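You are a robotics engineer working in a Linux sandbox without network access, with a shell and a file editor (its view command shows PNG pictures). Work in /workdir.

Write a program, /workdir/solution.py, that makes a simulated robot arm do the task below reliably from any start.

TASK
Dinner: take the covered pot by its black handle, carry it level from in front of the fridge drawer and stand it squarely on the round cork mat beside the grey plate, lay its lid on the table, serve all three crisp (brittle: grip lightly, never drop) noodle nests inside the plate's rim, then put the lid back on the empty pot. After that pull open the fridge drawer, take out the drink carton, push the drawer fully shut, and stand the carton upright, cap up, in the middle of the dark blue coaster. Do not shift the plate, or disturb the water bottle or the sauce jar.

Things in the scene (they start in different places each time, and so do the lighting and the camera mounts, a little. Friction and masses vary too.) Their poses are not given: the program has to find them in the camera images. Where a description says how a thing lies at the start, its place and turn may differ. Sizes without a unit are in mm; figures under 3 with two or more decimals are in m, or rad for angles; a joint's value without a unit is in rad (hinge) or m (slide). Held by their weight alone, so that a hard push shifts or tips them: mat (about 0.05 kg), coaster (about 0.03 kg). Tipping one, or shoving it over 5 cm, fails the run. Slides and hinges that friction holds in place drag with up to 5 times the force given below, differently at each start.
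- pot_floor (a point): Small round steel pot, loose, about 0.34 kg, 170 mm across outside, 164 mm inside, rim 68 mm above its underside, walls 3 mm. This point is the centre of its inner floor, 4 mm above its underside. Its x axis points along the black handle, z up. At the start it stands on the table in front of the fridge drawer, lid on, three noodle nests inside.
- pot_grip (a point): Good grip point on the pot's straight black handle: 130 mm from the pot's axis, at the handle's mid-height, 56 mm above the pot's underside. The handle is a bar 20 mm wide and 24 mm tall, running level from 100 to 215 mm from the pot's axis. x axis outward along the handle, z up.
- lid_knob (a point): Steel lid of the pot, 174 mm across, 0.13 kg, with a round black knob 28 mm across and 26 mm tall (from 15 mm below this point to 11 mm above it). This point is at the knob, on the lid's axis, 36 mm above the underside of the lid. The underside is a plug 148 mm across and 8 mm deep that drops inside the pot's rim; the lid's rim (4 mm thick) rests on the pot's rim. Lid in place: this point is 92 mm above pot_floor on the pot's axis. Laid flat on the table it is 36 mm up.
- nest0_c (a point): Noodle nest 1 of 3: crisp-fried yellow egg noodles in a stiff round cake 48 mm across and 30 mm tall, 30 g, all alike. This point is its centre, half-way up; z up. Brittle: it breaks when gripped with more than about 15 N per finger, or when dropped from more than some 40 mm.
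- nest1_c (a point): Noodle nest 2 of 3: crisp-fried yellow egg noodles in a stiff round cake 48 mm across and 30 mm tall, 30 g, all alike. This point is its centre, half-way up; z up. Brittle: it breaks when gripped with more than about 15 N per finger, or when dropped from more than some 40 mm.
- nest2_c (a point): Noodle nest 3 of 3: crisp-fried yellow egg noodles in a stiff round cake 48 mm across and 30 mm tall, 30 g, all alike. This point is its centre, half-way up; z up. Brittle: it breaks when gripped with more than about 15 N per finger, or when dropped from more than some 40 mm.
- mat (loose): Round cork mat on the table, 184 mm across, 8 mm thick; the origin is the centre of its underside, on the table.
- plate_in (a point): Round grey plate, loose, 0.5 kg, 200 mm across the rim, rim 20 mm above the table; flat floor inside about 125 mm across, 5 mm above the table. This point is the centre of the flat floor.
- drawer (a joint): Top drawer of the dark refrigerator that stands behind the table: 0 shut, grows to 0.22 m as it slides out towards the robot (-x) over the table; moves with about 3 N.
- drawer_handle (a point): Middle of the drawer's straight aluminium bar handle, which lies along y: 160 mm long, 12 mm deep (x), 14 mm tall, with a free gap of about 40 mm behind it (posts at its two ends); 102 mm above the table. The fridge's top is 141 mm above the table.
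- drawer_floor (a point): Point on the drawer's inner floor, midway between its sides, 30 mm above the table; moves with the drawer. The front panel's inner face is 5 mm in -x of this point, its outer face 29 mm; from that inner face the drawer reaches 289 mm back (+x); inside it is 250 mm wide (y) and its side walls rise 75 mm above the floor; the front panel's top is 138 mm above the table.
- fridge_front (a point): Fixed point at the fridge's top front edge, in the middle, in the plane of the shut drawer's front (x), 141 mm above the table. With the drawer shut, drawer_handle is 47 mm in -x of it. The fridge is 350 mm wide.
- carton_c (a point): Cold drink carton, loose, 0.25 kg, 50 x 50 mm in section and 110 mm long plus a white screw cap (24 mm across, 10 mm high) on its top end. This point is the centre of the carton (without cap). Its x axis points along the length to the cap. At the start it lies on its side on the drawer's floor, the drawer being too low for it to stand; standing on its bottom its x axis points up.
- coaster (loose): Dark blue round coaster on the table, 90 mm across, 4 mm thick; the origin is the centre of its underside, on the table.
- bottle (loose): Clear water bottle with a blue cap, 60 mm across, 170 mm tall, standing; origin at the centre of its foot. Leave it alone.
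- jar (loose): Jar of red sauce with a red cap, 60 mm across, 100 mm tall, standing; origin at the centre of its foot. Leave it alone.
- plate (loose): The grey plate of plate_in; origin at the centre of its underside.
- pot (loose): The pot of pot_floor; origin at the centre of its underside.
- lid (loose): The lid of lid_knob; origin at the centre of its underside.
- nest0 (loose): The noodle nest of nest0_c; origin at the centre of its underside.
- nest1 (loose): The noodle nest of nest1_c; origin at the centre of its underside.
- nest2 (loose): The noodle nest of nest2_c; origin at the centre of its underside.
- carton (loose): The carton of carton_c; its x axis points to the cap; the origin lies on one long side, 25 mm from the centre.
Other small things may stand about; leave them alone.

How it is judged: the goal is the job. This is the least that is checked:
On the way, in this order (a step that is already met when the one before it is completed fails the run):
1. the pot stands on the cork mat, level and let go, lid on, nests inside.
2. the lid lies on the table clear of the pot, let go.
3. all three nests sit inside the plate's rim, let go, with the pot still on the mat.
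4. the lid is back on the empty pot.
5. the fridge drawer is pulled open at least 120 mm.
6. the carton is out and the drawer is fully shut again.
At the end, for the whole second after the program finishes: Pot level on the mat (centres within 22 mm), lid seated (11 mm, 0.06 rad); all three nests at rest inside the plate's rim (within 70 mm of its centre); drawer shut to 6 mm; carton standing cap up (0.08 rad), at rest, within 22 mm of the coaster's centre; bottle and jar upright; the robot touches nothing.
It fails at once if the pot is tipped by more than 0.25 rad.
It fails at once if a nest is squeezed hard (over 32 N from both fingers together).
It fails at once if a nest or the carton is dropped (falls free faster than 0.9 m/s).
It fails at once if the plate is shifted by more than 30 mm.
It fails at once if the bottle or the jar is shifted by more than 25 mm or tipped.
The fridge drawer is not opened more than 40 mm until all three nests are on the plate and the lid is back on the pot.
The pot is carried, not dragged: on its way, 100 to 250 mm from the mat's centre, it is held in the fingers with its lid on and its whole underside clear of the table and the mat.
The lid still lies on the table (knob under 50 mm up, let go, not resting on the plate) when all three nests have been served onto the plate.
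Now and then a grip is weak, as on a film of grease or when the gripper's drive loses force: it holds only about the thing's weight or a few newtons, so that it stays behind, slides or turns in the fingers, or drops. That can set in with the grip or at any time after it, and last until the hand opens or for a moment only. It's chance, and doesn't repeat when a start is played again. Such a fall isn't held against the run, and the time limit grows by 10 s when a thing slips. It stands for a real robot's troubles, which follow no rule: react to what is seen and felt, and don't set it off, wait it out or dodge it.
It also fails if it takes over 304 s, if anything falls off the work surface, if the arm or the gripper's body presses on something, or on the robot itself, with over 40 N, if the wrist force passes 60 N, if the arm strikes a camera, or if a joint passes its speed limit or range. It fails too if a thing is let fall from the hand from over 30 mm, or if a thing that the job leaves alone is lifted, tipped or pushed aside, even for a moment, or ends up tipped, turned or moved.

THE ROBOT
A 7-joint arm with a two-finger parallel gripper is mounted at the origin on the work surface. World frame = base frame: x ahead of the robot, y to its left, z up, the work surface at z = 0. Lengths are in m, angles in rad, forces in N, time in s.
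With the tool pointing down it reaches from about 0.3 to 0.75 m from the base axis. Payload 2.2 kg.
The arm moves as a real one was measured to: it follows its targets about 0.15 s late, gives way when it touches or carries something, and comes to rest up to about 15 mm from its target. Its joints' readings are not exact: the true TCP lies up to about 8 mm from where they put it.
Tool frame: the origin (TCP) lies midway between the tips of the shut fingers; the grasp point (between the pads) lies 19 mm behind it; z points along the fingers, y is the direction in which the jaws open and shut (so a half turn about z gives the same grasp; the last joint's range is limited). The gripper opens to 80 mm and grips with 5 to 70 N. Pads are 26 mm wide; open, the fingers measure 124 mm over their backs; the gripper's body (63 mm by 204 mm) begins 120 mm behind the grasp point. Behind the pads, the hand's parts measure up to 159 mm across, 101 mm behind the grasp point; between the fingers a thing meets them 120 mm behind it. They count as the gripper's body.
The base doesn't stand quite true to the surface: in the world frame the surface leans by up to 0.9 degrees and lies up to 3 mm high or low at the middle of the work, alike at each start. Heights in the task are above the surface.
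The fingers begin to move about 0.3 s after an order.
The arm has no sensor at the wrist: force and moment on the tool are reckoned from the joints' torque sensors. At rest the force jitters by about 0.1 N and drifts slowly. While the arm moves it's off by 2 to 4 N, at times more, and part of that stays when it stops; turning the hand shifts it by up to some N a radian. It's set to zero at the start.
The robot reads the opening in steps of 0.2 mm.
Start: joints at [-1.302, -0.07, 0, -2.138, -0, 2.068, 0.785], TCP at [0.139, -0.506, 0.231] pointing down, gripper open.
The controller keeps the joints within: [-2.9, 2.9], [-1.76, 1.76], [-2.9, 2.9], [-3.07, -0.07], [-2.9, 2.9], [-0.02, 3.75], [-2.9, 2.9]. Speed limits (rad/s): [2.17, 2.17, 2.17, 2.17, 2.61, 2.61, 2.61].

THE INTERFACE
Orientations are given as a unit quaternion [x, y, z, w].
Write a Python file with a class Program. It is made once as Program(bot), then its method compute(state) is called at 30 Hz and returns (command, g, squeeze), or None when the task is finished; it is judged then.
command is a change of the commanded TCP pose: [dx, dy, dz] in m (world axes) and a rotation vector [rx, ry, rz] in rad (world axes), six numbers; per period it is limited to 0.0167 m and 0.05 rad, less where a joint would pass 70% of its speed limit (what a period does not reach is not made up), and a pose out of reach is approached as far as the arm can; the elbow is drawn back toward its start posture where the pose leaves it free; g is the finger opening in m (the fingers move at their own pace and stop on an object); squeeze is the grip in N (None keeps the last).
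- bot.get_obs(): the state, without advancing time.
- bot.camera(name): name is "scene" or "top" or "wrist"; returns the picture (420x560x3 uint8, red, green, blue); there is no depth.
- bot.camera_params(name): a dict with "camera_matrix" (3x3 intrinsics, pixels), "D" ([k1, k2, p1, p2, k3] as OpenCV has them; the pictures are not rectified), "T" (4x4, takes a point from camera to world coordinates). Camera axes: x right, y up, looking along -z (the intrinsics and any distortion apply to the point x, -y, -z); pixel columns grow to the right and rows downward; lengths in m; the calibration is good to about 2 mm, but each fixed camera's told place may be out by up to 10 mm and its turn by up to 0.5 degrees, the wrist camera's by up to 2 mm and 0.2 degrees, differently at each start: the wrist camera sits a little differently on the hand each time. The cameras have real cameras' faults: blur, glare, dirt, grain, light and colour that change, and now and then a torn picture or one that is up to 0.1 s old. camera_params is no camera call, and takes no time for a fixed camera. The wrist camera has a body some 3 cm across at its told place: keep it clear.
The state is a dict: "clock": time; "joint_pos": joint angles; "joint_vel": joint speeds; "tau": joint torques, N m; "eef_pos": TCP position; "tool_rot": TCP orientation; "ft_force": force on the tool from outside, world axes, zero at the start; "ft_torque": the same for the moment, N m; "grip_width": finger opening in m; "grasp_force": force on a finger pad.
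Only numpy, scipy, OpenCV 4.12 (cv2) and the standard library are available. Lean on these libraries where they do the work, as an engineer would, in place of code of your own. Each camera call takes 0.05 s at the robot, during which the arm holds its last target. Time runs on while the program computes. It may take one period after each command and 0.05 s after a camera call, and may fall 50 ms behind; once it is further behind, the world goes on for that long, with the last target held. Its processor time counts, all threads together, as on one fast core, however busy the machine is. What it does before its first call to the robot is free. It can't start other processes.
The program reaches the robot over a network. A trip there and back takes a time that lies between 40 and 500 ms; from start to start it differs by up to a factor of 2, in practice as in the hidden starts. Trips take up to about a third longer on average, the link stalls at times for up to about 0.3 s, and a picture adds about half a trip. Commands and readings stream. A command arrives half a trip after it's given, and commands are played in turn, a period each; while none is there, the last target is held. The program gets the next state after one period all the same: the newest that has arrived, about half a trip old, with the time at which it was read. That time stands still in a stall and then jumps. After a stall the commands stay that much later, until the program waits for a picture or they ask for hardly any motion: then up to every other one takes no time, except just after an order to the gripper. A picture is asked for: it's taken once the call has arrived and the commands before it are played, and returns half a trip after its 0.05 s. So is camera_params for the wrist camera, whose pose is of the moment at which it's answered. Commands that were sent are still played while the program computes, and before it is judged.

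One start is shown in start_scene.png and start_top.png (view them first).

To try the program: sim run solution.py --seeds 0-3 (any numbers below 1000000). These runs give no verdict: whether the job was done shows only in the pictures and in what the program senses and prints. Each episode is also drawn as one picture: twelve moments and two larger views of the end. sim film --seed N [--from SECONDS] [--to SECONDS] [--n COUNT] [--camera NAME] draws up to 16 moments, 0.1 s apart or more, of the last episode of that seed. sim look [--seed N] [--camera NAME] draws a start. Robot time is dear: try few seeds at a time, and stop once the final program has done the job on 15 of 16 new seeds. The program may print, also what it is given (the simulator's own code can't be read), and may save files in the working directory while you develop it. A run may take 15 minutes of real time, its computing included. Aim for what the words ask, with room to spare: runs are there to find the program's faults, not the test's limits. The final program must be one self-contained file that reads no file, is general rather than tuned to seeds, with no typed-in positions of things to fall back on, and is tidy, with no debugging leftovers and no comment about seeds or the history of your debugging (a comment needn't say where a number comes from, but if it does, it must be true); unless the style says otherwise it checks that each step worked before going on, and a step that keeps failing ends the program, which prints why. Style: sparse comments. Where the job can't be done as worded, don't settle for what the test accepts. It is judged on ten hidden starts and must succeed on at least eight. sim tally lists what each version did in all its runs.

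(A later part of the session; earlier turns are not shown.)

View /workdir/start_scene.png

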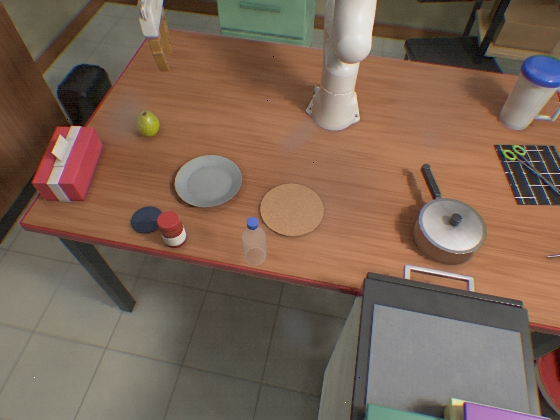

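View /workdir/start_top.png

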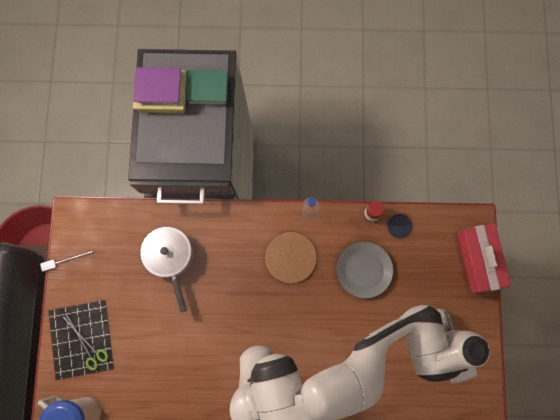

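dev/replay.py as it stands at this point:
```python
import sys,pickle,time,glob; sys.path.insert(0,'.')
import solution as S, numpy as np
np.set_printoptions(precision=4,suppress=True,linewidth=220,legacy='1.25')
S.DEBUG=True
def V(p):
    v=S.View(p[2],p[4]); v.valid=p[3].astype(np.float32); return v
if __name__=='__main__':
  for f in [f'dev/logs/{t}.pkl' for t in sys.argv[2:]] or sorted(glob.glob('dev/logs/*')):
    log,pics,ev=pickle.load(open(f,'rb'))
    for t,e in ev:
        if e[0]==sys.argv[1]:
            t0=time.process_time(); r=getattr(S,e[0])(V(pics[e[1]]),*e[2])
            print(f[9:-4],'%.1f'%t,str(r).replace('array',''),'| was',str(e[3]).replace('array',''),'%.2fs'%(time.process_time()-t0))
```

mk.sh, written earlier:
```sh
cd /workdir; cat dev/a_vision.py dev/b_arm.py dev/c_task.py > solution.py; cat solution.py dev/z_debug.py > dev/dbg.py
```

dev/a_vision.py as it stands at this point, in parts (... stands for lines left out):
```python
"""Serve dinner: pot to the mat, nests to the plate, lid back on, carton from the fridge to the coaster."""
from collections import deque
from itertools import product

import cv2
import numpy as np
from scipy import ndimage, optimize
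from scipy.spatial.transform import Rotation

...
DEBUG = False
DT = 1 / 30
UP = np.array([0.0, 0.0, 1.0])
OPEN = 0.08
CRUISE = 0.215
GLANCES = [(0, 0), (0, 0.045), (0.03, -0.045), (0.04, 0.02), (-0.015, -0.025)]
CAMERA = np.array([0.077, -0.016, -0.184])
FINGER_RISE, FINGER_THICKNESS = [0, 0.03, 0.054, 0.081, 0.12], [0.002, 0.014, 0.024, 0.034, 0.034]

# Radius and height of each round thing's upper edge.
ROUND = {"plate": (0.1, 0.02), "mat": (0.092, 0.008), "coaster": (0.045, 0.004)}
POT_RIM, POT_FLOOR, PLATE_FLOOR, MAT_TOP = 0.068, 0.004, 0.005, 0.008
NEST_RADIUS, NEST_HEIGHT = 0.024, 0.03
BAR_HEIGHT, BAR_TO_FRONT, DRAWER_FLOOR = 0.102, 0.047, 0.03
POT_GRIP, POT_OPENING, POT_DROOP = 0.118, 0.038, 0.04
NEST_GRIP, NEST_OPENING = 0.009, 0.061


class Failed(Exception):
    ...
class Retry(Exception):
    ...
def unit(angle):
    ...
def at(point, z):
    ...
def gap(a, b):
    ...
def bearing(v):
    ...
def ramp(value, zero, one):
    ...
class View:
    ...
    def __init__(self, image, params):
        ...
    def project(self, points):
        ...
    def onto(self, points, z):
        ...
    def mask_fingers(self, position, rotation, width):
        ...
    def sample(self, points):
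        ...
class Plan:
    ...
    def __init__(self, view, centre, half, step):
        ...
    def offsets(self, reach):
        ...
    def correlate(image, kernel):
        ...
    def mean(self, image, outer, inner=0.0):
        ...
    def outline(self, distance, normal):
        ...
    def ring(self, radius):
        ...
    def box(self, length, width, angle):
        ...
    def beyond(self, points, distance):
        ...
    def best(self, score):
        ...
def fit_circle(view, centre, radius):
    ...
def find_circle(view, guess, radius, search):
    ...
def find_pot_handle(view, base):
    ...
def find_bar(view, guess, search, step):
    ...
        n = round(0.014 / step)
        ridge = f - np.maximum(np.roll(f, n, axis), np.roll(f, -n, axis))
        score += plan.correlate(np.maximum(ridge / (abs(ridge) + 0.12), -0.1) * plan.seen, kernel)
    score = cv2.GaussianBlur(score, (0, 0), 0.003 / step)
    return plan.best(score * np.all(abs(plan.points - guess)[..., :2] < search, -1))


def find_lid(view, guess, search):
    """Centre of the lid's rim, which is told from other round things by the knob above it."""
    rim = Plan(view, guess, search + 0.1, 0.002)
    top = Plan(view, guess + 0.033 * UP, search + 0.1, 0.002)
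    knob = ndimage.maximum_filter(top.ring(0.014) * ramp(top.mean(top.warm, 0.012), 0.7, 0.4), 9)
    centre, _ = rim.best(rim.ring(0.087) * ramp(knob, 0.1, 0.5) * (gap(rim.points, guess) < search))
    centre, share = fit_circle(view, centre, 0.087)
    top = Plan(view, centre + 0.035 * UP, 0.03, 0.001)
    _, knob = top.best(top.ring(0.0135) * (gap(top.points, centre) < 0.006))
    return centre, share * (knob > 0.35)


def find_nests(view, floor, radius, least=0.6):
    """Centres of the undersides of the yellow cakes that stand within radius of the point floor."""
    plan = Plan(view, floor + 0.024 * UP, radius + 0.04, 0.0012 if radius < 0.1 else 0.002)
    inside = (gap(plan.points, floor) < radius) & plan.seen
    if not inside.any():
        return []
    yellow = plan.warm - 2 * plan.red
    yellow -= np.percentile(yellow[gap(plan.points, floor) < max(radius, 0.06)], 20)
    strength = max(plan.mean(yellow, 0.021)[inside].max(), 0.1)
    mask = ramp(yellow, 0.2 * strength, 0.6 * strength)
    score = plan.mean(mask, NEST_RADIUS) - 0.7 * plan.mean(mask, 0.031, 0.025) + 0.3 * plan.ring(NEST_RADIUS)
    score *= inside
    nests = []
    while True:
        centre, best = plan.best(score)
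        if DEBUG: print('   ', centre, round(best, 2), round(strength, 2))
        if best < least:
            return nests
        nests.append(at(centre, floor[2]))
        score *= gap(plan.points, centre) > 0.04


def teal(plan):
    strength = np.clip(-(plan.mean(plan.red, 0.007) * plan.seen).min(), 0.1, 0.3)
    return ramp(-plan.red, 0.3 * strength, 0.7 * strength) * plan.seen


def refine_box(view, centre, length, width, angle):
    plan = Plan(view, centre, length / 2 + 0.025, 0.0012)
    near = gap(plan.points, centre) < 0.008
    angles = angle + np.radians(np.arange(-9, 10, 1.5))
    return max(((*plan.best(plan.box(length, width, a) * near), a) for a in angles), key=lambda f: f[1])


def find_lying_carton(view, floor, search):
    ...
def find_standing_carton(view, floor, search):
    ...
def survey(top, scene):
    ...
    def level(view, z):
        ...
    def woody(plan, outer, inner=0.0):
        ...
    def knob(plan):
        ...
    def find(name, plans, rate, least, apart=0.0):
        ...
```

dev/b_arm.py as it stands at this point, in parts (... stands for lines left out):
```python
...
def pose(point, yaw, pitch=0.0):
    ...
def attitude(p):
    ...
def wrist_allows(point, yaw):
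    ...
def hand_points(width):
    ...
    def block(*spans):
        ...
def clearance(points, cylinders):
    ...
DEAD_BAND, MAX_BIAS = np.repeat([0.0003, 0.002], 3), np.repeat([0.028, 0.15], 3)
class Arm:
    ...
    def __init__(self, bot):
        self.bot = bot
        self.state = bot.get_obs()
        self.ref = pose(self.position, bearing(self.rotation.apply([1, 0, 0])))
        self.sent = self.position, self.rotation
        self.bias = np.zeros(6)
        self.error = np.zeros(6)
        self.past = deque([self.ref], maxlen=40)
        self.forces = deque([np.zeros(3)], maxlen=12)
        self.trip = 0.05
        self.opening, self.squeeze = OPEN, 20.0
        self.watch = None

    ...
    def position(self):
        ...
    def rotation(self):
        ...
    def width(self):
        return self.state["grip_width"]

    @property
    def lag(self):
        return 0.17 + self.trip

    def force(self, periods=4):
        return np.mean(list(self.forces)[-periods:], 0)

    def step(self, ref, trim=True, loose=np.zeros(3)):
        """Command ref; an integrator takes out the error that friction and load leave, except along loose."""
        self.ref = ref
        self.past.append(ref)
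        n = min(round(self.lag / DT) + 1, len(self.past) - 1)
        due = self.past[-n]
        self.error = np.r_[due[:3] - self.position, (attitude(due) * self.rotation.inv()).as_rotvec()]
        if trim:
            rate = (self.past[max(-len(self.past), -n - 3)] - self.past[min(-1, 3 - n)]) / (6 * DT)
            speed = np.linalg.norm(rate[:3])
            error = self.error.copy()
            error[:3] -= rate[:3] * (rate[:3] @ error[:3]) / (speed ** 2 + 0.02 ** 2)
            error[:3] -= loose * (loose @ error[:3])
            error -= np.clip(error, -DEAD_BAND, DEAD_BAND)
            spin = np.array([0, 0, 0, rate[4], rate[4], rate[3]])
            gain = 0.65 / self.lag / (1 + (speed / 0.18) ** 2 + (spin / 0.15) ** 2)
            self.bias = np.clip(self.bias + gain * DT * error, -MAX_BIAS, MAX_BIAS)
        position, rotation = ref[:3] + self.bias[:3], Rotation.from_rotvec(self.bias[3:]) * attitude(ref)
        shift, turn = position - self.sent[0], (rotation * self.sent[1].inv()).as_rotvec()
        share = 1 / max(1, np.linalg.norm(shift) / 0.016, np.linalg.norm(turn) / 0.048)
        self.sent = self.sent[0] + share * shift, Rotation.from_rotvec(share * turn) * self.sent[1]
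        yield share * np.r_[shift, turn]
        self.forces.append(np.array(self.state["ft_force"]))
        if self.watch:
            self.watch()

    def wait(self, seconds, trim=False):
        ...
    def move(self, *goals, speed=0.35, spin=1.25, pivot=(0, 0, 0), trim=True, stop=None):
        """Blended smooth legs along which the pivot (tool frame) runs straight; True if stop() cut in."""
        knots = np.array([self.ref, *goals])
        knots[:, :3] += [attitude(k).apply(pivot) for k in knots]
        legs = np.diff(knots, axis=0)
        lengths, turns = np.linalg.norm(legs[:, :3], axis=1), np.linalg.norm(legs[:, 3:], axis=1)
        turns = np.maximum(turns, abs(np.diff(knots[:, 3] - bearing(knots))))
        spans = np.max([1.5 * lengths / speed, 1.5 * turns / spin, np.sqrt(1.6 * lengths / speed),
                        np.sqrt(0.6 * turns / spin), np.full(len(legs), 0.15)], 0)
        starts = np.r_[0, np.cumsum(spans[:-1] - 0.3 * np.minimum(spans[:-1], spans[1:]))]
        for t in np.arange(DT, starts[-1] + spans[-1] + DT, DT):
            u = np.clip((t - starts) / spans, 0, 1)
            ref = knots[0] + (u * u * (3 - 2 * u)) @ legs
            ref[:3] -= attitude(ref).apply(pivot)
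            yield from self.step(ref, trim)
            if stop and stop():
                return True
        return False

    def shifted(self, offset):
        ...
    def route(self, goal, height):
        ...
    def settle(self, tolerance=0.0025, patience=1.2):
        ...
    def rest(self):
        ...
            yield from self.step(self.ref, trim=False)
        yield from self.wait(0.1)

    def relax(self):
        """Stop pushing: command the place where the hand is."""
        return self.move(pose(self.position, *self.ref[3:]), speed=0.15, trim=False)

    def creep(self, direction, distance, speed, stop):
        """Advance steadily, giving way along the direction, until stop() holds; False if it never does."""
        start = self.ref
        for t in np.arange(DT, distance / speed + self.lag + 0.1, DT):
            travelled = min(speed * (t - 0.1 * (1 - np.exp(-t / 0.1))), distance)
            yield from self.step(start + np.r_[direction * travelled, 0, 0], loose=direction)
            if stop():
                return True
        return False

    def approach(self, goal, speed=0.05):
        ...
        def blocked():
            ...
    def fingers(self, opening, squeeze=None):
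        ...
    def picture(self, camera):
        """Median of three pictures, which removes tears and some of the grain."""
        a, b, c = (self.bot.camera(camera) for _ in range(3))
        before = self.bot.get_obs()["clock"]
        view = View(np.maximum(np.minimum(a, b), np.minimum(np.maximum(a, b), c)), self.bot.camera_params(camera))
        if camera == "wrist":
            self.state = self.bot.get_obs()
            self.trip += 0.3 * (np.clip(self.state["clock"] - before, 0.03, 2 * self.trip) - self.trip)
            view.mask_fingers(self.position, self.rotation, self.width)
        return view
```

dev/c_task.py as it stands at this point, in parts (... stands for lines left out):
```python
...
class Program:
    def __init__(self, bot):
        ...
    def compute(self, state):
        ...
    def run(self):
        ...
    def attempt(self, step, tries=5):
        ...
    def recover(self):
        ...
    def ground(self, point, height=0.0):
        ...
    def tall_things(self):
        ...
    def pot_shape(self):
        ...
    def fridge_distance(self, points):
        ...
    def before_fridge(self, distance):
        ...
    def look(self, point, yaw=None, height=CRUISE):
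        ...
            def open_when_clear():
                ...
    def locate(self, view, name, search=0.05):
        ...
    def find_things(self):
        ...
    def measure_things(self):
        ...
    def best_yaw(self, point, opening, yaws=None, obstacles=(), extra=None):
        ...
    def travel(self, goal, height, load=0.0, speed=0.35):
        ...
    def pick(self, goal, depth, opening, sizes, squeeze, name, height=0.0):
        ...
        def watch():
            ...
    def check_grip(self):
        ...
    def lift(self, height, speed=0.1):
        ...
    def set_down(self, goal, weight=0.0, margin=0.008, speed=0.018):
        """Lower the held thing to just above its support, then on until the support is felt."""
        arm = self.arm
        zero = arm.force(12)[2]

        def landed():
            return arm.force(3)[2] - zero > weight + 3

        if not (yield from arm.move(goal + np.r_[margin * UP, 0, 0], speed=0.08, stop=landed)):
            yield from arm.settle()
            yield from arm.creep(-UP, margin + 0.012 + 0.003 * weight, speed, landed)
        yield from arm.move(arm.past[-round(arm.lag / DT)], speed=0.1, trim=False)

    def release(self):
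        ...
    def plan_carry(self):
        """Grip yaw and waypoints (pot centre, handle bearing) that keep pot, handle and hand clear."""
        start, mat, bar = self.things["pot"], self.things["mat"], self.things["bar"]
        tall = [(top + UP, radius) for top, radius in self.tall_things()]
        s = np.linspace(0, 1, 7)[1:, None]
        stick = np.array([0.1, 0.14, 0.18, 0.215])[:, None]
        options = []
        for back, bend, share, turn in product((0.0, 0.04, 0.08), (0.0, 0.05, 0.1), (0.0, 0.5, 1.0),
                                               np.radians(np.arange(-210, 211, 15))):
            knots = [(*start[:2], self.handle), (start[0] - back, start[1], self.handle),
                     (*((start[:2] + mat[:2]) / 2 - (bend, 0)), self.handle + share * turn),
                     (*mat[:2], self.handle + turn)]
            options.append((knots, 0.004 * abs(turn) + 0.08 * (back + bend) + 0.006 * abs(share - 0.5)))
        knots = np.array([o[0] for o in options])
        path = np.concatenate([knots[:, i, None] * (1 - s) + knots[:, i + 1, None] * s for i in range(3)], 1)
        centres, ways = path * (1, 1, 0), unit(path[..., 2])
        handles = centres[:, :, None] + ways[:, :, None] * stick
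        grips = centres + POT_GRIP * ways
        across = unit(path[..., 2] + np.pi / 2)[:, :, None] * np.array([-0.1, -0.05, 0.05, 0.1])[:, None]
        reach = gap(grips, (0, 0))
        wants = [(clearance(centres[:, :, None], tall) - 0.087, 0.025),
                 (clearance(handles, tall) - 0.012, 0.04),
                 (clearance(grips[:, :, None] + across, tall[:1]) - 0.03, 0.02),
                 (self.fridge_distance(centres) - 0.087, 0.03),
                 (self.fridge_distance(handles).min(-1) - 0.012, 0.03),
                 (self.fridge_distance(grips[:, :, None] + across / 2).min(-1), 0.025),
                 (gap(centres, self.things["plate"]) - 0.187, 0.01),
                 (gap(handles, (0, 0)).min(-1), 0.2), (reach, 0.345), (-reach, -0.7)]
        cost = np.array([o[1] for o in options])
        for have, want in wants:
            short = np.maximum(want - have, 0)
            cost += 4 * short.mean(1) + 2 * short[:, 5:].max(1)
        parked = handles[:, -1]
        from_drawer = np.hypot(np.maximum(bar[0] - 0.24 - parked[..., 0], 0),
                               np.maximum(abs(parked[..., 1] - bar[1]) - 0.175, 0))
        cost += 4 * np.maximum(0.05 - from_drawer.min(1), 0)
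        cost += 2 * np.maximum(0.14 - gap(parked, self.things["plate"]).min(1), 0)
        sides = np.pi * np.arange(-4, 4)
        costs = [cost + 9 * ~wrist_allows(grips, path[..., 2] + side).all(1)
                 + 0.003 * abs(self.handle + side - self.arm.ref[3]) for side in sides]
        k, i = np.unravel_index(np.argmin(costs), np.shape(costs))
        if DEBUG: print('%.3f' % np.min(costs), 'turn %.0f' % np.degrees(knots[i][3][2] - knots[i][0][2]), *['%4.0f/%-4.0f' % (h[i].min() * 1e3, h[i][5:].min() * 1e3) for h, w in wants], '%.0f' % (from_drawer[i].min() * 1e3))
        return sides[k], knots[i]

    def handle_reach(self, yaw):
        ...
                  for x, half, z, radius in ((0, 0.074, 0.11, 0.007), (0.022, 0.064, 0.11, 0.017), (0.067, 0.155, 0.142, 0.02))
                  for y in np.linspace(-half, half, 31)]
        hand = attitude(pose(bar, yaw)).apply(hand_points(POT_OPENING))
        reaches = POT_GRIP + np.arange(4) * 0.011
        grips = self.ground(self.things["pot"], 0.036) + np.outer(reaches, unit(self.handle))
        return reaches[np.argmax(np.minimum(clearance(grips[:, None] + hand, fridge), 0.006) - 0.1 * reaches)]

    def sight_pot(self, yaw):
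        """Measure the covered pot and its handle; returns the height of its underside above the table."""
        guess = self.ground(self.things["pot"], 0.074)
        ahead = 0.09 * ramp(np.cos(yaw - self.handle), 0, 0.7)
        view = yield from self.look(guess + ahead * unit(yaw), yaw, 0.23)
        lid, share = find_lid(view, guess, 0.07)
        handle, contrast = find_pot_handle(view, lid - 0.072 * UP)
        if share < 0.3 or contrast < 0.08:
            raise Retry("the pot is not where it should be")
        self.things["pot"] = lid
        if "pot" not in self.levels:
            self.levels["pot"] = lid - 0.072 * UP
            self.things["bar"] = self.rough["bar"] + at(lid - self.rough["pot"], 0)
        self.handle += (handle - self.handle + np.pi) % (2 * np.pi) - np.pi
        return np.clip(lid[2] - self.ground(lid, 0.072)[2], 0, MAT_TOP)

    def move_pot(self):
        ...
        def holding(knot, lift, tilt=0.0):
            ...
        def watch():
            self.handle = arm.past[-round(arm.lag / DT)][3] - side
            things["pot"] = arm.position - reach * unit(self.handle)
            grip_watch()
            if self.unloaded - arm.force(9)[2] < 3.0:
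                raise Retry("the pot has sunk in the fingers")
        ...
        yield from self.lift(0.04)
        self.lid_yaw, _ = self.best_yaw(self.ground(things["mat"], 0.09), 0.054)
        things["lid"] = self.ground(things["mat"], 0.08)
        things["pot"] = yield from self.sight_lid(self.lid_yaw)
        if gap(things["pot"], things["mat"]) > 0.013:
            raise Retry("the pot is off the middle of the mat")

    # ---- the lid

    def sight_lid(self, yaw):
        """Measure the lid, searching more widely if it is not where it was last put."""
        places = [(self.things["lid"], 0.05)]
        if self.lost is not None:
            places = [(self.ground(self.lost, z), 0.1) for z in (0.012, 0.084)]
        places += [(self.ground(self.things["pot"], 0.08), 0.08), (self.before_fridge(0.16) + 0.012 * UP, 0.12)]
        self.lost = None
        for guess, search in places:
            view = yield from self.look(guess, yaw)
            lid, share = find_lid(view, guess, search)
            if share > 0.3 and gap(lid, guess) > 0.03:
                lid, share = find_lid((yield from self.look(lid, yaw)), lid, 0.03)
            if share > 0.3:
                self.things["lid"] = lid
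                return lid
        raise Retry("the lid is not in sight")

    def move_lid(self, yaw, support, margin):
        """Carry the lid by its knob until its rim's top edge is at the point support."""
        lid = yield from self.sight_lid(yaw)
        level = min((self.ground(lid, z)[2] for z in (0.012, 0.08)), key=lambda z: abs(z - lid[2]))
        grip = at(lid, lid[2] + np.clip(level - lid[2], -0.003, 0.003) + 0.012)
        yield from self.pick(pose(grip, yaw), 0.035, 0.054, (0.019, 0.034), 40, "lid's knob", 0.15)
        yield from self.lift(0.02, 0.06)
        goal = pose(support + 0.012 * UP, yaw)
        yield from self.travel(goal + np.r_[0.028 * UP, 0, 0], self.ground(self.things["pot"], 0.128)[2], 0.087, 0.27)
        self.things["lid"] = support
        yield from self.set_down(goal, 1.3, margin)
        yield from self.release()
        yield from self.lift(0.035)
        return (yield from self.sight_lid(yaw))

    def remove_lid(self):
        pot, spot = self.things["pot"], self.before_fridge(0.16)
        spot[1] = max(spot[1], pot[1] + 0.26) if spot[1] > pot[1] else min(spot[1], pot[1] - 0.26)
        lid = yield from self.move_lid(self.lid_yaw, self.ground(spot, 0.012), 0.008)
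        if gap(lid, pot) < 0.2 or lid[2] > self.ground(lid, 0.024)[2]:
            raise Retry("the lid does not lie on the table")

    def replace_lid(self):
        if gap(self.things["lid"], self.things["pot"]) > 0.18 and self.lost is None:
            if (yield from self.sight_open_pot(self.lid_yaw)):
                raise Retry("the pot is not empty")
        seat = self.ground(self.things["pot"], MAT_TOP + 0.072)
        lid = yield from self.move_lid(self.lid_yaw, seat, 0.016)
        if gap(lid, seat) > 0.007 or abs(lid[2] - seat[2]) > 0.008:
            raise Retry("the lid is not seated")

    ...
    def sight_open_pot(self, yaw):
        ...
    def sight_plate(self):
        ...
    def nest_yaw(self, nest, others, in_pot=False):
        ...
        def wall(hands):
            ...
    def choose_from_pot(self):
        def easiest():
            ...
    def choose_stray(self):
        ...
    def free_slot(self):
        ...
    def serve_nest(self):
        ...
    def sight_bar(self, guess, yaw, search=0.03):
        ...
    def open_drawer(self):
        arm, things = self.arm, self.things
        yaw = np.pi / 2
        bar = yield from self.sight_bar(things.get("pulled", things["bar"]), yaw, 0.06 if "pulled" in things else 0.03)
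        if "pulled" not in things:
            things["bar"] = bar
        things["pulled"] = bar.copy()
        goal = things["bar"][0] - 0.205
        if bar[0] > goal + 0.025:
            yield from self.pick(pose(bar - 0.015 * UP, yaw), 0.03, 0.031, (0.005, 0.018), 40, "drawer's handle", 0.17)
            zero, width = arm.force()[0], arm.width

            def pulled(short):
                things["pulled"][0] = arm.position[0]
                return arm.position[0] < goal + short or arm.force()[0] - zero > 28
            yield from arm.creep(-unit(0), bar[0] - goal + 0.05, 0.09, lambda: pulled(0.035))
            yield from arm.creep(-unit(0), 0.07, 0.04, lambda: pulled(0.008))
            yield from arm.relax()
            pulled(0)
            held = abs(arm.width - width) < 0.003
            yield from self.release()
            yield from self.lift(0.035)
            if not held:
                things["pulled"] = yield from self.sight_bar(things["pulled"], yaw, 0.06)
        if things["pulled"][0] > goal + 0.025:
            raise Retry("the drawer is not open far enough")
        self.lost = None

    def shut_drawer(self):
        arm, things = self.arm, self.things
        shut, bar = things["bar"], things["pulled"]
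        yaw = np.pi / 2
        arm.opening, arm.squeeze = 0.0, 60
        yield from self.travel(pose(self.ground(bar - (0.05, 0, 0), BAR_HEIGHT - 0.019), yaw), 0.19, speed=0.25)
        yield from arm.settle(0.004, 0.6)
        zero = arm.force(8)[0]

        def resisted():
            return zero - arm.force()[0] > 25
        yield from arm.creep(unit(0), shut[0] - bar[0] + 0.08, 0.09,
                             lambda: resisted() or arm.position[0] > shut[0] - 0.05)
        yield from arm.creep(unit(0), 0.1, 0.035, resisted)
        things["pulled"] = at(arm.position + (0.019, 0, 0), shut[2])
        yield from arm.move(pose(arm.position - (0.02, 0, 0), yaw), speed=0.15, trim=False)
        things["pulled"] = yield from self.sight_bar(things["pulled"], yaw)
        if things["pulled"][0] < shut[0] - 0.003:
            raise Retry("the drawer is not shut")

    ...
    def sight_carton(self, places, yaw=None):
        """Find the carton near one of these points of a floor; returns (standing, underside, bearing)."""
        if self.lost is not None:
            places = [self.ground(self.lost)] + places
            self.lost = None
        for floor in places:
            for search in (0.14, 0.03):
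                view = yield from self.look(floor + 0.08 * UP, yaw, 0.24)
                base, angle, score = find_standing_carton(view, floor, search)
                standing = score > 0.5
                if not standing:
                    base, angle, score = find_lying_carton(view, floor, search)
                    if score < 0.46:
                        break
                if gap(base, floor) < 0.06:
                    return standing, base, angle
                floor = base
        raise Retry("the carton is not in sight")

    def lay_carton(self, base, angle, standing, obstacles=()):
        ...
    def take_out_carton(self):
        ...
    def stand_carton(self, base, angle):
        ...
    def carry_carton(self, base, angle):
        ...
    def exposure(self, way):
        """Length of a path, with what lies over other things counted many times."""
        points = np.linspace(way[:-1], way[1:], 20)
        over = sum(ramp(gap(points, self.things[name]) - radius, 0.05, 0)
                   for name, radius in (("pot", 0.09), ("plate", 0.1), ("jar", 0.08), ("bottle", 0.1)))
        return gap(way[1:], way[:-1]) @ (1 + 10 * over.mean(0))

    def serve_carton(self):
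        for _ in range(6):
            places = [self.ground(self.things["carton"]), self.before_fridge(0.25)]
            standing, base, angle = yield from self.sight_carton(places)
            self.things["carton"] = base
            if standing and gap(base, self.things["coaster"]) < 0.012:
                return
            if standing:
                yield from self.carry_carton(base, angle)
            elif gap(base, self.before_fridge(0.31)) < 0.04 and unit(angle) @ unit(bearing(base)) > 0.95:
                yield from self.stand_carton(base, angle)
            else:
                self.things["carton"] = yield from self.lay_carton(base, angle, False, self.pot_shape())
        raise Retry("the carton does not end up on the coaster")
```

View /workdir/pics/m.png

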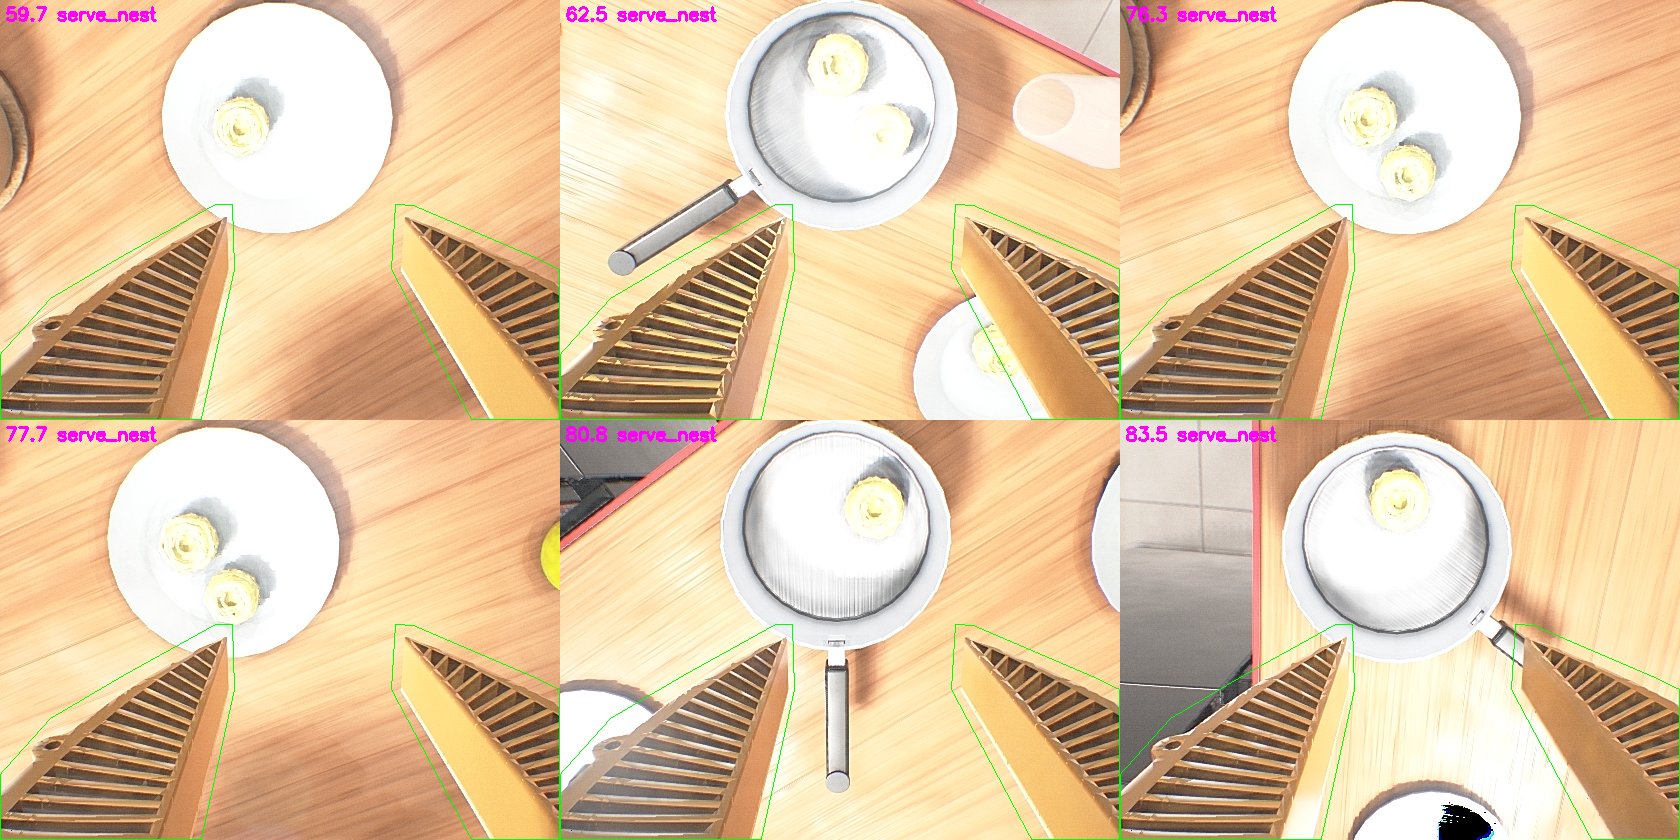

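```bash
cd /workdir; python3 - <<'E'
def sub(s,a,b,n=1):
    assert s.count(a)>=1,a
    return s.replace(a,b)
s=open('dev/a_vision.py').read()
s=sub(s,'''    strength = max(plan.mean(yellow, 0.021)[inside].max(), 0.1)
''','''    # Overexposure bleaches the yellow.
    yellow *= 1 + 2 * ramp(plan.light, np.log(235), np.log(265))
    strength = max(plan.mean(yellow, 0.021)[inside].max(), 0.1)
''')
s=sub(s,"mask = ramp(yellow, 0.2 * strength, 0.6 * strength)","mask = ramp(yellow, 0.15 * strength, 0.5 * strength)")
s=sub(s,"def refine_box",'''def spot_carton(view):
    """The most teal place on the table, and how teal it is."""
    plan = Plan(view, (0.4, 0, 0.05), (0.25, 0.65), 0.004)
    return plan.best(plan.mean(-plan.red - np.maximum(plan.warm, 0), 0.02) * plan.seen)


def refine_box''')
open('dev/a_vision.py','w').write(s)

s=open('dev/b_arm.py').read()
s=sub(s,"        spans = np.max([1.5","        turns *= 1 + 0.6 * np.maximum(abs(knots[1:, 4]), abs(knots[:-1, 4]))\n        spans = np.max([1.5")
s=sub(s,"def creep(self, direction, distance, speed, stop):","def creep(self, direction, distance, speed, stop, trim=True):")
s=sub(s,"0, 0], loose=direction)","0, 0], trim, direction)")
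open('dev/b_arm.py','w').write(s)

s=open('dev/c_task.py').read()
a=s.index("    def sight_pot(self"); b=s.index("    # ---- the lid")
s=s[:a]+'''    def sight_pot(self):
        """Measure the covered pot and its handle; returns the height of its underside above the table."""
        yaw = self.handle + self.plan_carry()[0]
        guess = self.ground(self.things["pot"], 0.074)
        view = yield from self.look(guess + 0.09 * ramp(np.cos(yaw - self.handle), 0, 0.7) * unit(yaw), yaw, 0.23)
        lid, share = find_circle(view, guess, LID_RADIUS, 0.06)
        handle, contrast = find_pot_handle(view, lid - 0.072 * UP)
        if share < 0.3 or contrast < 0.1 or abs(lid[2] - guess[2]) > 0.025:
            raise Retry("the pot is not where it should be")
        self.things["pot"] = lid
        self.handle += (handle - self.handle + np.pi) % (2 * np.pi) - np.pi
        if "pot" not in self.levels:
            self.levels["pot"] = lid - 0.072 * UP
            self.things["bar"] = self.rough["bar"] + at(lid - self.rough["pot"], 0)
        return np.clip(lid[2] - self.ground(lid, 0.072)[2], 0, MAT_TOP)

    def carry_pot(self, side, knots, reach, raised, support):
        """Carry low, so that a failing grip cannot tip the pot far, and tilted against its droop in the fingers."""
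        arm, things = self.arm, self.things

        def holding(knot, lift, tilt=0.0):
            grip = self.ground(knot, 0.036 + lift) + reach * unit(knot[2])
            return pose(grip, knot[2] + side, -tilt * np.cos(side))

        stick = things["pot"] + np.outer([0.12, 0.16, 0.2], unit(self.handle))
        under_bar = self.fridge_distance(things["pot"]) < 0.1 or self.fridge_distance(stick).min() < 0.025
        first_lift = (raised + 0.017, 0.0) if under_bar else (0.036, POT_DROOP)
        yield from self.pick(holding(knots[0], raised), 0.04, POT_OPENING, (0.012, 0.026), 70, "pot's handle", 0.17)
        pivot = attitude(arm.ref).inv().apply(self.ground(knots[0], raised) - arm.ref[:3])
        yield from arm.move(holding(knots[0], *first_lift), speed=0.06)
        yield from arm.settle(0.004)
        yield from self.check_grip()
        weight, grip_watch = self.unloaded - arm.force(8)[2], arm.watch

        def watch():
            self.handle = arm.due[3] - side
            things["pot"] = arm.position - reach * unit(self.handle)
            grip_watch()
            if self.unloaded - arm.force(9)[2] < 3.0:
                raise Retry("the pot has sunk in the fingers")
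        arm.watch = watch
        yield from arm.move(holding(knots[1], *first_lift), *(holding(k, 0.04, POT_DROOP) for k in knots[2:]),
                            speed=0.14, spin=0.65, pivot=pivot)
        yield from arm.wait(arm.lag, trim=True)
        arm.watch = grip_watch
        things["pot"], self.handle = self.ground(knots[-1]), knots[-1][2]
        yield from self.set_down(holding(knots[-1], support), weight, 0.02)
        yield from self.release()
        yield from self.lift(0.04)

    def move_pot(self):
        things = self.things
        if self.lost is not None and gap(things["pot"], things["mat"]) > 0.1:
            self.locate((yield from self.look(things["mat"])), "mat", 0.04)
        self.lost = None
        raised = yield from self.sight_pot()
        side, knots = self.plan_carry()
        reach = self.handle_reach(self.handle + side)
        if reach > POT_GRIP + 0.015:
            # So long a lever will not hold all the way: only get clear of the fridge, then grip again.
            yield from self.carry_pot(side, [knots[0], knots[0] - (0.05, 0, 0)], reach, raised, 0.0)
            raised = yield from self.sight_pot()
            side, knots = self.plan_carry()
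            reach = self.handle_reach(self.handle + side)
        yield from self.carry_pot(side, knots, reach, raised, MAT_TOP)
        self.lid_yaw, _ = self.best_yaw(self.ground(things["mat"], 0.09), KNOB_OPENING)
        things["lid"] = self.ground(things["mat"], LID_ON_POT)
        things["pot"] = yield from self.sight_lid(self.lid_yaw)
        if gap(things["pot"], things["mat"]) > 0.013:
            raise Retry("the pot is off the middle of the mat")

'''+s[b:]
s=sub(s,"arm.past[-round(arm.lag / DT)]","arm.due")
s=sub(s,"0.035, 0.054, (0.019","0.035, KNOB_OPENING, (0.019")
s=sub(s,"[2], 0.087, 0.27)","[2], LID_RADIUS, 0.27)")
s=sub(s,"tall) - 0.087","tall) - LID_RADIUS"); s=sub(s,"(centres) - 0.087","(centres) - LID_RADIUS")
s=sub(s,"for z in (0.012, 0.08))","for z in (LID_ON_TABLE, LID_ON_POT))")
s=sub(s,'self.ground(self.things["pot"], MAT_TOP + 0.072)','self.ground(self.things["pot"], LID_ON_POT)')
s=sub(s,"self.ground(spot, 0.012)","self.ground(spot, LID_ON_TABLE)")
s=sub(s,"for z in (0.012, 0.084)]","for z in (LID_ON_TABLE, LID_ON_POT + 0.004)]")
s=sub(s,'''places += [(self.ground(self.things["pot"], 0.08), 0.08), (self.before_fridge(0.16) + 0.012 * UP, 0.12)]''','''places += [(self.ground(self.things["pot"], LID_ON_POT), 0.08),
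                   (self.before_fridge(0.16) + LID_ON_TABLE * UP, 0.12)]''')
# drawer
s=sub(s,'''            yield from self.pick(pose(bar - 0.015 * UP, yaw), 0.03, 0.031, (0.005, 0.018), 40, "drawer's handle", 0.17)''','''            grasp = pose(bar - (0.003, 0, 0.014), yaw)
            yield from self.pick(grasp, 0.03, 0.031, (0.005, 0.018), 40, "drawer's handle", 0.17)''')
s=sub(s,"lambda: pulled(0.035))","lambda: pulled(0.035), trim=False)")
s=sub(s,"lambda: pulled(0.008))","lambda: pulled(0.008), trim=False)")
s=sub(s,"shut[0] - 0.05)","shut[0] - 0.05, trim=False)")
s=sub(s,"0.1, 0.035, resisted)","0.1, 0.035, resisted, trim=False)")
# carton
s=sub(s,'''            places = [self.ground(self.lost)] + places
            self.lost = None
        for floor in places:
''','''            places = [self.ground(self.lost)] + places
            self.lost = None
        for floor in places + ["scene", "top"]:
            if isinstance(floor, str):
                floor = self.ground(spot_carton(self.arm.picture(floor))[0])
                if not 0.3 < gap(floor, (0, 0)) < 0.75:
                    continue
''')
s=sub(s,'''    def serve_carton(self):
''','''    def serve_carton(self):
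        if self.lost is not None and 0.04 < gap(self.lost, self.things["coaster"]) < 0.15:
            with suppress(Retry):
                self.locate((yield from self.look(self.things["coaster"])), "coaster")
''')
open('dev/c_task.py','w').write(s)
s=open('dev/b_arm.py').read()
s=sub(s,'''    def force(self''','''    @property
    def due(self):
        """The pose commanded so long ago that the readings should show it now."""
        return self.past[-min(round(self.lag / DT) + 1, len(self.past))]

    def force(self''')
s=sub(s,'''        n = min(round(self.lag / DT) + 1, len(self.past) - 1)
        due = self.past[-n]
''','''        due, n = self.due, round(self.lag / DT) + 1
''')
s=sub(s,"self.past = deque([self.ref], maxlen=40)","self.past = deque([self.ref] * 60, maxlen=60)")
s=sub(s,"self.past[-min(round(self.lag / DT) + 1, len(self.past))]","self.past[-round(self.lag / DT) - 1]")
s=sub(s,"(self.past[max(-len(self.past), -n - 3)] - self.past[min(-1, 3 - n)]) / (6 * DT)","(self.past[3 - n] - self.past[-3 - n]) / (6 * DT)")
s=sub(s,"0.03, 2 * self.trip)","0.03, min(2 * self.trip, 0.7))")
open('dev/b_arm.py','w').write(s)
s=open('dev/a_vision.py').read()
s=sub(s,"from itertools","from contextlib import suppress\nfrom itertools")
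s=sub(s,"NEST_RADIUS, NEST_HEIGHT =","LID_RADIUS, LID_ON_TABLE, LID_ON_POT, KNOB_OPENING = 0.087, 0.012, 0.08, 0.054\nNEST_RADIUS, NEST_HEIGHT =")
a=s.index("def find_lid"); s=s[:a]+s[a:].replace("0.087","LID_RADIUS")
open('dev/a_vision.py','w').write(s)
E
cat > dev/y_fault.py <<'E'

_PF = Program
class Program(_PF):
    def __init__(self, bot):
        super().__init__(bot); self.f = list(FAULTS); self.act = None; self.cnt = {}
    def pick(self, goal, *a, **k):
        yield from super().pick(goal, *a, **k)
        key = _S['step']; n = self.cnt[key] = self.cnt.get(key, 0) + 1
        for f in self.f:
            if f[:2] == (key, n): self.act = (self.arm.state['clock'] + f[2], f[3], self.arm.opening, self.arm.width); print('  FAULT armed', f)
    def compute(self, st):
        r = super().compute(st)
        if r and self.act:
            t0, mode, g0, w = self.act
            if r[1] != g0: self.act = None
            elif st['clock'] > t0:
                if mode == 'weak': r = (r[0], r[1], 5)
                elif st['clock'] < t0 + .45: r = (r[0], w + .012, r[2])
        return r
E
sh dev/mk.sh; python3 dev/replay.py find_nests 34143 10589 18944 | grep -v was | awk '{print $(NF-1)}' | sort -n | tr '\n' ' '
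mkf(){ (cat dev/dbg.py; echo "FAULTS=$2"; cat dev/y_fault.py) > dev/f$1.py; }
mkf A "[('move_pot',1,3.2,'weak'),('serve_nest',1,2.0,'drop'),('take_out_carton',1,1.0,'drop')]"
mkf B "[('remove_lid',1,0.0,'drop'),('remove_lid',2,2.6,'drop'),('serve_carton',1,2.0,'drop')]"
mkf C "[('serve_nest',2,3.2,'drop'),('replace_lid',1,0.0,'weak'),('open_drawer',1,0.3,'weak'),('serve_carton',2,2.2,'drop')]"
(sim run dev/fA.py --seeds 121 > dev/oA.txt 2>&1 & sim run dev/fB.py --seeds 162 > dev/oB.txt 2>&1 & sim run dev/fC.py --seeds 108 > dev/oC.txt 2>&1 & sim run dev/dbg.py --seeds 111 > dev/oD.txt 2>&1 & wait); cat dev/o[ABCD].txt
```

```text
0.05 0.05 0.06 0.06 0.06 0.06 0.07 0.07 0.07 0.07 0.07 0.08 0.08 0.08 0.08 0.08 0.08 0.08 0.08 0.09 0.09 0.1 0.1 0.38 0.39 0.65 1.06 1.07 1.07 1.09 1.1 1.1 1.1 1.11 1.11 1.12 1.12 1.12 1.13 1.13 1.14 1.15 1.15 1.15 1.16 1.18 1.18 1.19 1.19 1.19 1.2 1.2 1.2 1.2 1.2 1.21 1.22 1.22 1.22 1.23 1.23 1.23 1.23 1.23 1.24 1.24 1.24 1.24 1.24 1.26 seed 121: ran (271.31 s, 6.12 s of it while the program computed)
  peaks (forces smoothed over 0.04 s; joint_speed as a share of its limit): {'wrist_N': 11.07, 'joint_speed': 0.57}
  printed:
    0.0 >> find_things
    0.0 >> measure_things
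    0.0 tag 9814
    10.0 >> move_pot
    18.4   pick pot's handle [0.546 0.185 0.041 1.868 0.   ] err [-0.8 -0.7  0.1] w 17.6 f 69.8
    18.4   FAULT armed ('move_pot', 1, 3.2, 'weak')
    22.5 move_pot: the pot has sunk in the fingers
    29.3 move_pot: the pot is not where it should be
    36.5   pick pot's handle [ 0.439 -0.016  0.047  1.204  0.   ] err [-1.1  0.6  0.7] w 17.6 f 69.9
    42.8   down dz -0.9 dxy [ 1.1 -1.4]
    48.0 >> remove_lid
    52.9   pick lid's knob [0.455 0.017 0.095 0.1   0.   ] err [-0.9 -0.  -1.8] w 24.8 f 40.0
    58.0   down dz -1.8 dxy [ 1.7 -1.7]
    61.9 >> serve_nest
    67.6 serve_nest: the fingers met something on the way in
    74.4   pick nest [ 0.461  0.018  0.024 -0.6    0.   ] err [-0.6 -0.  -0.7] w 46.1 f 8.0
    74.4   FAULT armed ('serve_nest', 1, 2.0, 'drop')
    77.5 serve_nest: the nest slipped out
    92.1 serve_nest: the fingers met something on the way in
    98.7   pick nest [ 0.443  0.064  0.024 -1.2    0.   ] err [-0.1 -0.9  2. ] w 45.9 f 8.0
    106.5   down dz -2.9 dxy [ 0.7 -1.2]
    112.2 >> serve_nest
    118.5 serve_nest: the fingers met something on the way in
    125.2   pick nest [ 0.532  0.003  0.024 -0.4    0.   ] err [-0.7  0.9  2.5] w 46.4 f 8.0
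    133.2   down dz -3.1 dxy [ 0.7 -1. ]
    138.4 >> serve_nest
    160.1 serve_nest: a nest is missing
    176.9   pick nest [ 0.425 -0.163  0.01   0.8    0.   ] err [-1.9  0.7 -1.5] w 46.1 f 8.0
    182.4   down dz 1.6 dxy [0.8 1. ]
    186.6 >> replace_lid
    197.9   pick lid's knob [0.451 0.299 0.029 0.1   0.   ] err [-0.5 -0.7  0.5] w 23.4 f 40.0
    203.4   down dz -1.0 dxy [1.  0.3]
    206.8 >> open_drawer
    214.0   pick drawer's handle [0.597 0.3   0.093 1.571 0.   ] err [ 1.4 -0.1  0.5] w 8.5 f 40.0
    218.6 >> take_out_carton
    227.2   pick carton [ 0.547  0.303  0.049 -0.079  0.   ] err [-0.4 -0.9  0. ] w 48.3 f 35.0
    227.2   FAULT armed ('take_out_carton', 1, 1.0, 'drop')
    229.3 take_out_carton: the carton slipped out
    241.0 take_out_carton: the fingers met something on the way in
    250.5 take_out_carton: the fingers met something on the way in
    259.9 take_out_carton: the fingers met something on the way in
    269.2 take_out_carton: the fingers met something on the way in
    269.2 Stopped: take_out_carton: the fingers met something on the way in (5 tries)
    269.6 end; trip 0.055 wall 659 levels [np.float64(-0.4), np.float64(2.5), np.float64(5.4)]
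seed 121 drawn, picture: /workdir/pics/film_16_121.png
1 run
seed 162: ran (252.42 s, 3.75 s of it while the program computed)
  peaks (forces smoothed over 0.04 s; joint_speed as a share of its limit): {'wrist_N': 31.32, 'joint_speed': 0.55}
  printed:
    0.0 >> find_things
    0.0 >> measure_things
    0.0 tag 54027
    8.8 >> move_pot
    15.6   pick pot's handle [ 0.562  0.096  0.035 -0.305 -0.   ] err [-1.7  1.4  0.4] w 17.6 f 69.7
    28.7   down dz -2.4 dxy [1.1 1.1]
    34.7 >> remove_lid
    39.5   pick lid's knob [ 0.434 -0.097  0.091 -0.2    0.   ] err [-0.4 -0.3  0.2] w 25.0 f 40.0
    39.5   FAULT armed ('remove_lid', 1, 0.0, 'drop')
    40.5 remove_lid: the grip is weak
    49.6   pick lid's knob [ 0.439 -0.099  0.091 -0.2    0.   ] err [-1.2 -0.5 -0.8] w 25.0 f 40.0
    49.6   FAULT armed ('remove_lid', 2, 2.6, 'drop')
    53.2 remove_lid: the lid's knob slipped out
    63.3   pick lid's knob [ 0.432  0.305  0.023 -0.2    0.   ] err [-1.1 -0.5  0.7] w 25.0 f 40.0
    67.5   down dz -0.8 dxy [-0.2  0.4]
    71.2 >> serve_nest
    78.6   pick nest [ 0.478 -0.094  0.02   0.2    0.   ] err [-1.8  0.6  1.6] w 46.4 f 8.0
    84.6   down dz -3.5 dxy [0.7 0.6]
    88.1 >> serve_nest
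    94.7   pick nest [ 0.413 -0.073  0.02  -0.9    0.   ] err [ 0.1  0.2 -0.2] w 46.4 f 8.0
    101.0   down dz 2.3 dxy [1.2 0.6]
    105.0 >> serve_nest
    112.3   pick nest [ 0.433 -0.138  0.02   1.     0.   ] err [0.3 1.2 3.1] w 46.4 f 8.0
    118.4   down dz -4.6 dxy [1.5 0.2]
    122.1 >> replace_lid
    132.2   pick lid's knob [ 0.435  0.301  0.024 -0.2    0.   ] err [-2.2  1.2  0.7] w 23.4 f 40.0
    139.2   down dz -3.7 dxy [1.4 0. ]
    142.6 >> open_drawer
    150.2   pick drawer's handle [0.586 0.297 0.087 1.571 0.   ] err [-1.7  0.1 -0. ] w 8.5 f 40.0
    155.0 >> take_out_carton
    163.0   pick carton [ 0.537  0.269  0.043 -0.253  0.   ] err [-0.2 -0.5  0.1] w 48.3 f 35.0
    168.9   down dz -1.2 dxy [1.5 1.4]
    172.6 >> shut_drawer
    182.8 >> serve_carton
    191.3   pick carton [ 0.274  0.289  0.019  0.82  -0.8  ] err [-0.1  0.1 -0.8] w 48.0 f 45.0
    191.3   FAULT armed ('serve_carton', 1, 2.0, 'drop')
    194.4 serve_carton: the carton slipped out
    203.4   pick carton [0.317 0.305 0.013 1.449 0.   ] err [-1.1 -1.5 -1.5] w 48.3 f 35.0
    208.6   down dz 1.5 dxy [1.  0.8]
    218.3   pick carton [ 0.275  0.288  0.019  0.82  -0.8  ] err [ 0.7  0.1 -0.3] w 48.0 f 45.0
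    227.3   down dz 11.6 dxy [0.9 1.7]
    237.7   pick carton [0.403 0.299 0.077 0.393 0.   ] err [-1.4 -0.4  0.8] w 48.2 f 40.0
    246.6   down dz -5.3 dxy [-0.9  0.8]
    250.3 Dinner is served.
    250.8 end; trip 0.053 wall 536 levels [np.float64(-1.9), np.float64(-0.2), np.float64(-1.5)]
seed 162 drawn, picture: /workdir/pics/film_15_162.png
1 run
seed 108: ran (272.07 s, 5.33 s of it while the program computed)
  peaks (forces smoothed over 0.04 s; joint_speed as a share of its limit): {'wrist_N': 31.01, 'joint_speed': 0.54}
  printed:
    0.0 >> find_things
    0.0 >> measure_things
    0.0 tag 29405
    8.7 >> move_pot
    16.3   pick pot's handle [0.507 0.112 0.039 1.588 0.   ] err [-1.6 -0.8 -1. ] w 17.6 f 70.0
    24.4   down dz 0.6 dxy [ 1.6 -0.6]
    29.1 >> remove_lid
    32.7   pick lid's knob [ 0.431 -0.065  0.092 -0.1    0.   ] err [ 0.3  0.  -1.5] w 25.0 f 40.0
    38.3   down dz 2.2 dxy [ 2.1 -0.5]
    42.3 >> serve_nest
    49.1   pick nest [ 0.467 -0.075  0.021 -0.3    0.   ] err [-0.2 -0.9  0. ] w 46.2 f 8.0
    54.5   down dz -0.1 dxy [1.2 0.4]
    58.0 >> serve_nest
    63.9   pick nest [ 0.407 -0.091  0.021  0.8    0.   ] err [-0.7 -0.8 -1.5] w 46.2 f 8.0
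    63.9   FAULT armed ('serve_nest', 2, 3.2, 'drop')
    69.6   down dz 9.2 dxy [1.9 0.4]
    73.5 >> serve_nest
    81.8 serve_nest: the fingers closed to 61 mm on the nest
    88.6   pick nest [ 0.42  -0.027  0.021 -1.2    0.   ] err [-0.1 -1.1  1.3] w 46.4 f 8.0
    95.0   down dz 2.5 dxy [1.7 0.8]
    98.6 >> replace_lid
    108.8   pick lid's knob [ 0.45   0.31   0.027 -0.1    0.   ] err [-0.6 -0.6  0.3] w 23.4 f 40.0
    108.8   FAULT armed ('replace_lid', 1, 0.0, 'weak')
    109.8 replace_lid: the grip is weak
    118.8   pick lid's knob [ 0.46   0.315  0.027 -0.1    0.   ] err [-0.  -0.5  0.3] w 23.4 f 40.0
    125.0   down dz -1.5 dxy [ 2.8 -0.4]
    128.8 >> open_drawer
    136.0   pick drawer's handle [0.599 0.309 0.091 1.571 0.   ] err [ 0.1  0.2 -0.6] w 8.5 f 40.0
    136.0   FAULT armed ('open_drawer', 1, 0.3, 'weak')
    140.7 >> take_out_carton
    148.5   pick carton [ 0.541  0.299  0.047 -0.052  0.   ] err [-0.6 -1.3  0.1] w 48.3 f 35.0
    154.0   down dz -1.4 dxy [1.2 1.2]
    157.7 >> shut_drawer
    167.9 >> serve_carton
    177.5   pick carton [ 0.287  0.298  0.022  0.82  -0.8  ] err [0.8 0.1 0.1] w 48.0 f 45.0
    186.5   down dz 3.4 dxy [-2.1 -0.4]
    196.6   pick carton [0.412 0.308 0.081 0.419 0.   ] err [-0.6 -0.3 -0.4] w 48.2 f 40.0
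    196.6   FAULT armed ('serve_carton', 2, 2.2, 'drop')
    199.8 serve_carton: the carton slipped out
    207.8 serve_carton: the fingers met something on the way in
    215.4 serve_carton: the fingers met something on the way in
    222.7   pick carton [ 0.305 -0.083  0.014 -1.649  0.   ] err [ 0.2 -1.3  2.5] w 48.3 f 35.0
    229.4   down dz -1.2 dxy [1.  0.7]
    239.1   pick carton [ 0.285  0.299  0.022  0.82  -0.8  ] err [0.2 1.1 0.2] w 48.0 f 45.0
    248.3   down dz 3.0 dxy [-1.8 -0.8]
    258.2   pick carton [0.412 0.31  0.081 0.419 0.   ] err [-2.1 -1.3  0.8] w 48.2 f 40.0
    265.6   down dz -1.9 dxy [2.5 1. ]
    269.2 Dinner is served.
    270.4 end; trip 0.038 wall 624 levels [np.float64(-1.3), np.float64(-0.1), np.float64(2.6)]
seed 108 drawn, picture: /workdir/pics/film_17_108.png
1 run
seed 111: ran (228.38 s, 3.53 s of it while the program computed)
  peaks (forces smoothed over 0.04 s; joint_speed as a share of its limit): {'wrist_N': 27.97, 'joint_speed': 0.53}
  printed:
    0.0 >> find_things
    0.0 >> measure_things
    0.0 tag 25969
    9.7 >> move_pot
    18.5   pick pot's handle [ 0.565  0.173  0.04  -1.196 -0.   ] err [-1.   0.2  0.3] w 17.6 f 70.0
    19.9 move_pot: the pot has sunk in the fingers
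    34.0   pick pot's handle [ 0.57   0.174  0.041 -1.161 -0.   ] err [-0.8  0.5  0.3] w 16.3 f 70.0
    39.8   down dz -0.1 dxy [0.4 0. ]
    48.2   pick pot's handle [ 0.509  0.206  0.041 -1.134 -0.   ] err [-0.7  0.7  0.1] w 16.3 f 70.0
    57.1   down dz 0.0 dxy [ 0.  -0.2]
    61.0 >> remove_lid
    66.0   pick lid's knob [0.476 0.003 0.093 0.1   0.   ] err [-0.3 -0.7 -0.1] w 23.4 f 40.0
    71.2   down dz 0.7 dxy [ 1.6 -1.3]
    75.0 >> serve_nest
    81.7   pick nest [0.514 0.007 0.022 0.1   0.   ] err [ 0.6 -0.9  0.3] w 46.2 f 8.0
    87.8   down dz -6.8 dxy [ 1.7 -0.9]
    91.4 >> serve_nest
    98.2   pick nest [ 0.451  0.035  0.022 -0.9    0.   ] err [ 0.5  0.7 -0. ] w 46.2 f 8.0
    104.3   down dz -0.9 dxy [0.9 0.6]
    107.9 >> serve_nest
    116.3   pick nest [ 0.463 -0.038  0.022 -1.8    0.   ] err [-1.1  0.4  0.5] w 46.2 f 8.0
    123.6   down dz -0.8 dxy [ 1.2 -0.7]
    127.2 >> replace_lid
    136.6   pick lid's knob [0.445 0.294 0.027 0.1   0.   ] err [-2.1  1.1  0.6] w 23.4 f 40.0
    142.3   down dz -1.6 dxy [ 2.  -1.2]
    145.6 >> open_drawer
    152.7   pick drawer's handle [0.594 0.294 0.091 1.571 0.   ] err [-0.5 -0.1 -0.1] w 8.5 f 40.0
    157.4 >> take_out_carton
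    165.4   pick carton [0.545 0.316 0.047 0.271 0.   ] err [-0.5 -0.3  0.2] w 48.3 f 35.0
    170.9   down dz -1.8 dxy [1.5 1.3]
    174.6 >> shut_drawer
    184.6 >> serve_carton
    192.8   pick carton [ 0.282  0.284  0.023  0.794 -0.8  ] err [ 0.1 -0.2 -0.8] w 48.0 f 45.0
    202.1   down dz 4.2 dxy [-1.7 -0.7]
    212.3   pick carton [0.407 0.295 0.081 0.393 0.   ] err [-0.5 -0.2 -0.1] w 48.2 f 40.0
    221.9   down dz -1.2 dxy [ 6.1 -4.2]
    226.0 Dinner is served.
    226.5 end; trip 0.049 wall 456 levels [np.float64(-0.4), np.float64(1.5), np.float64(3.6)]
seed 111 drawn, picture: /workdir/pics/film_18_111.png
1 run
```

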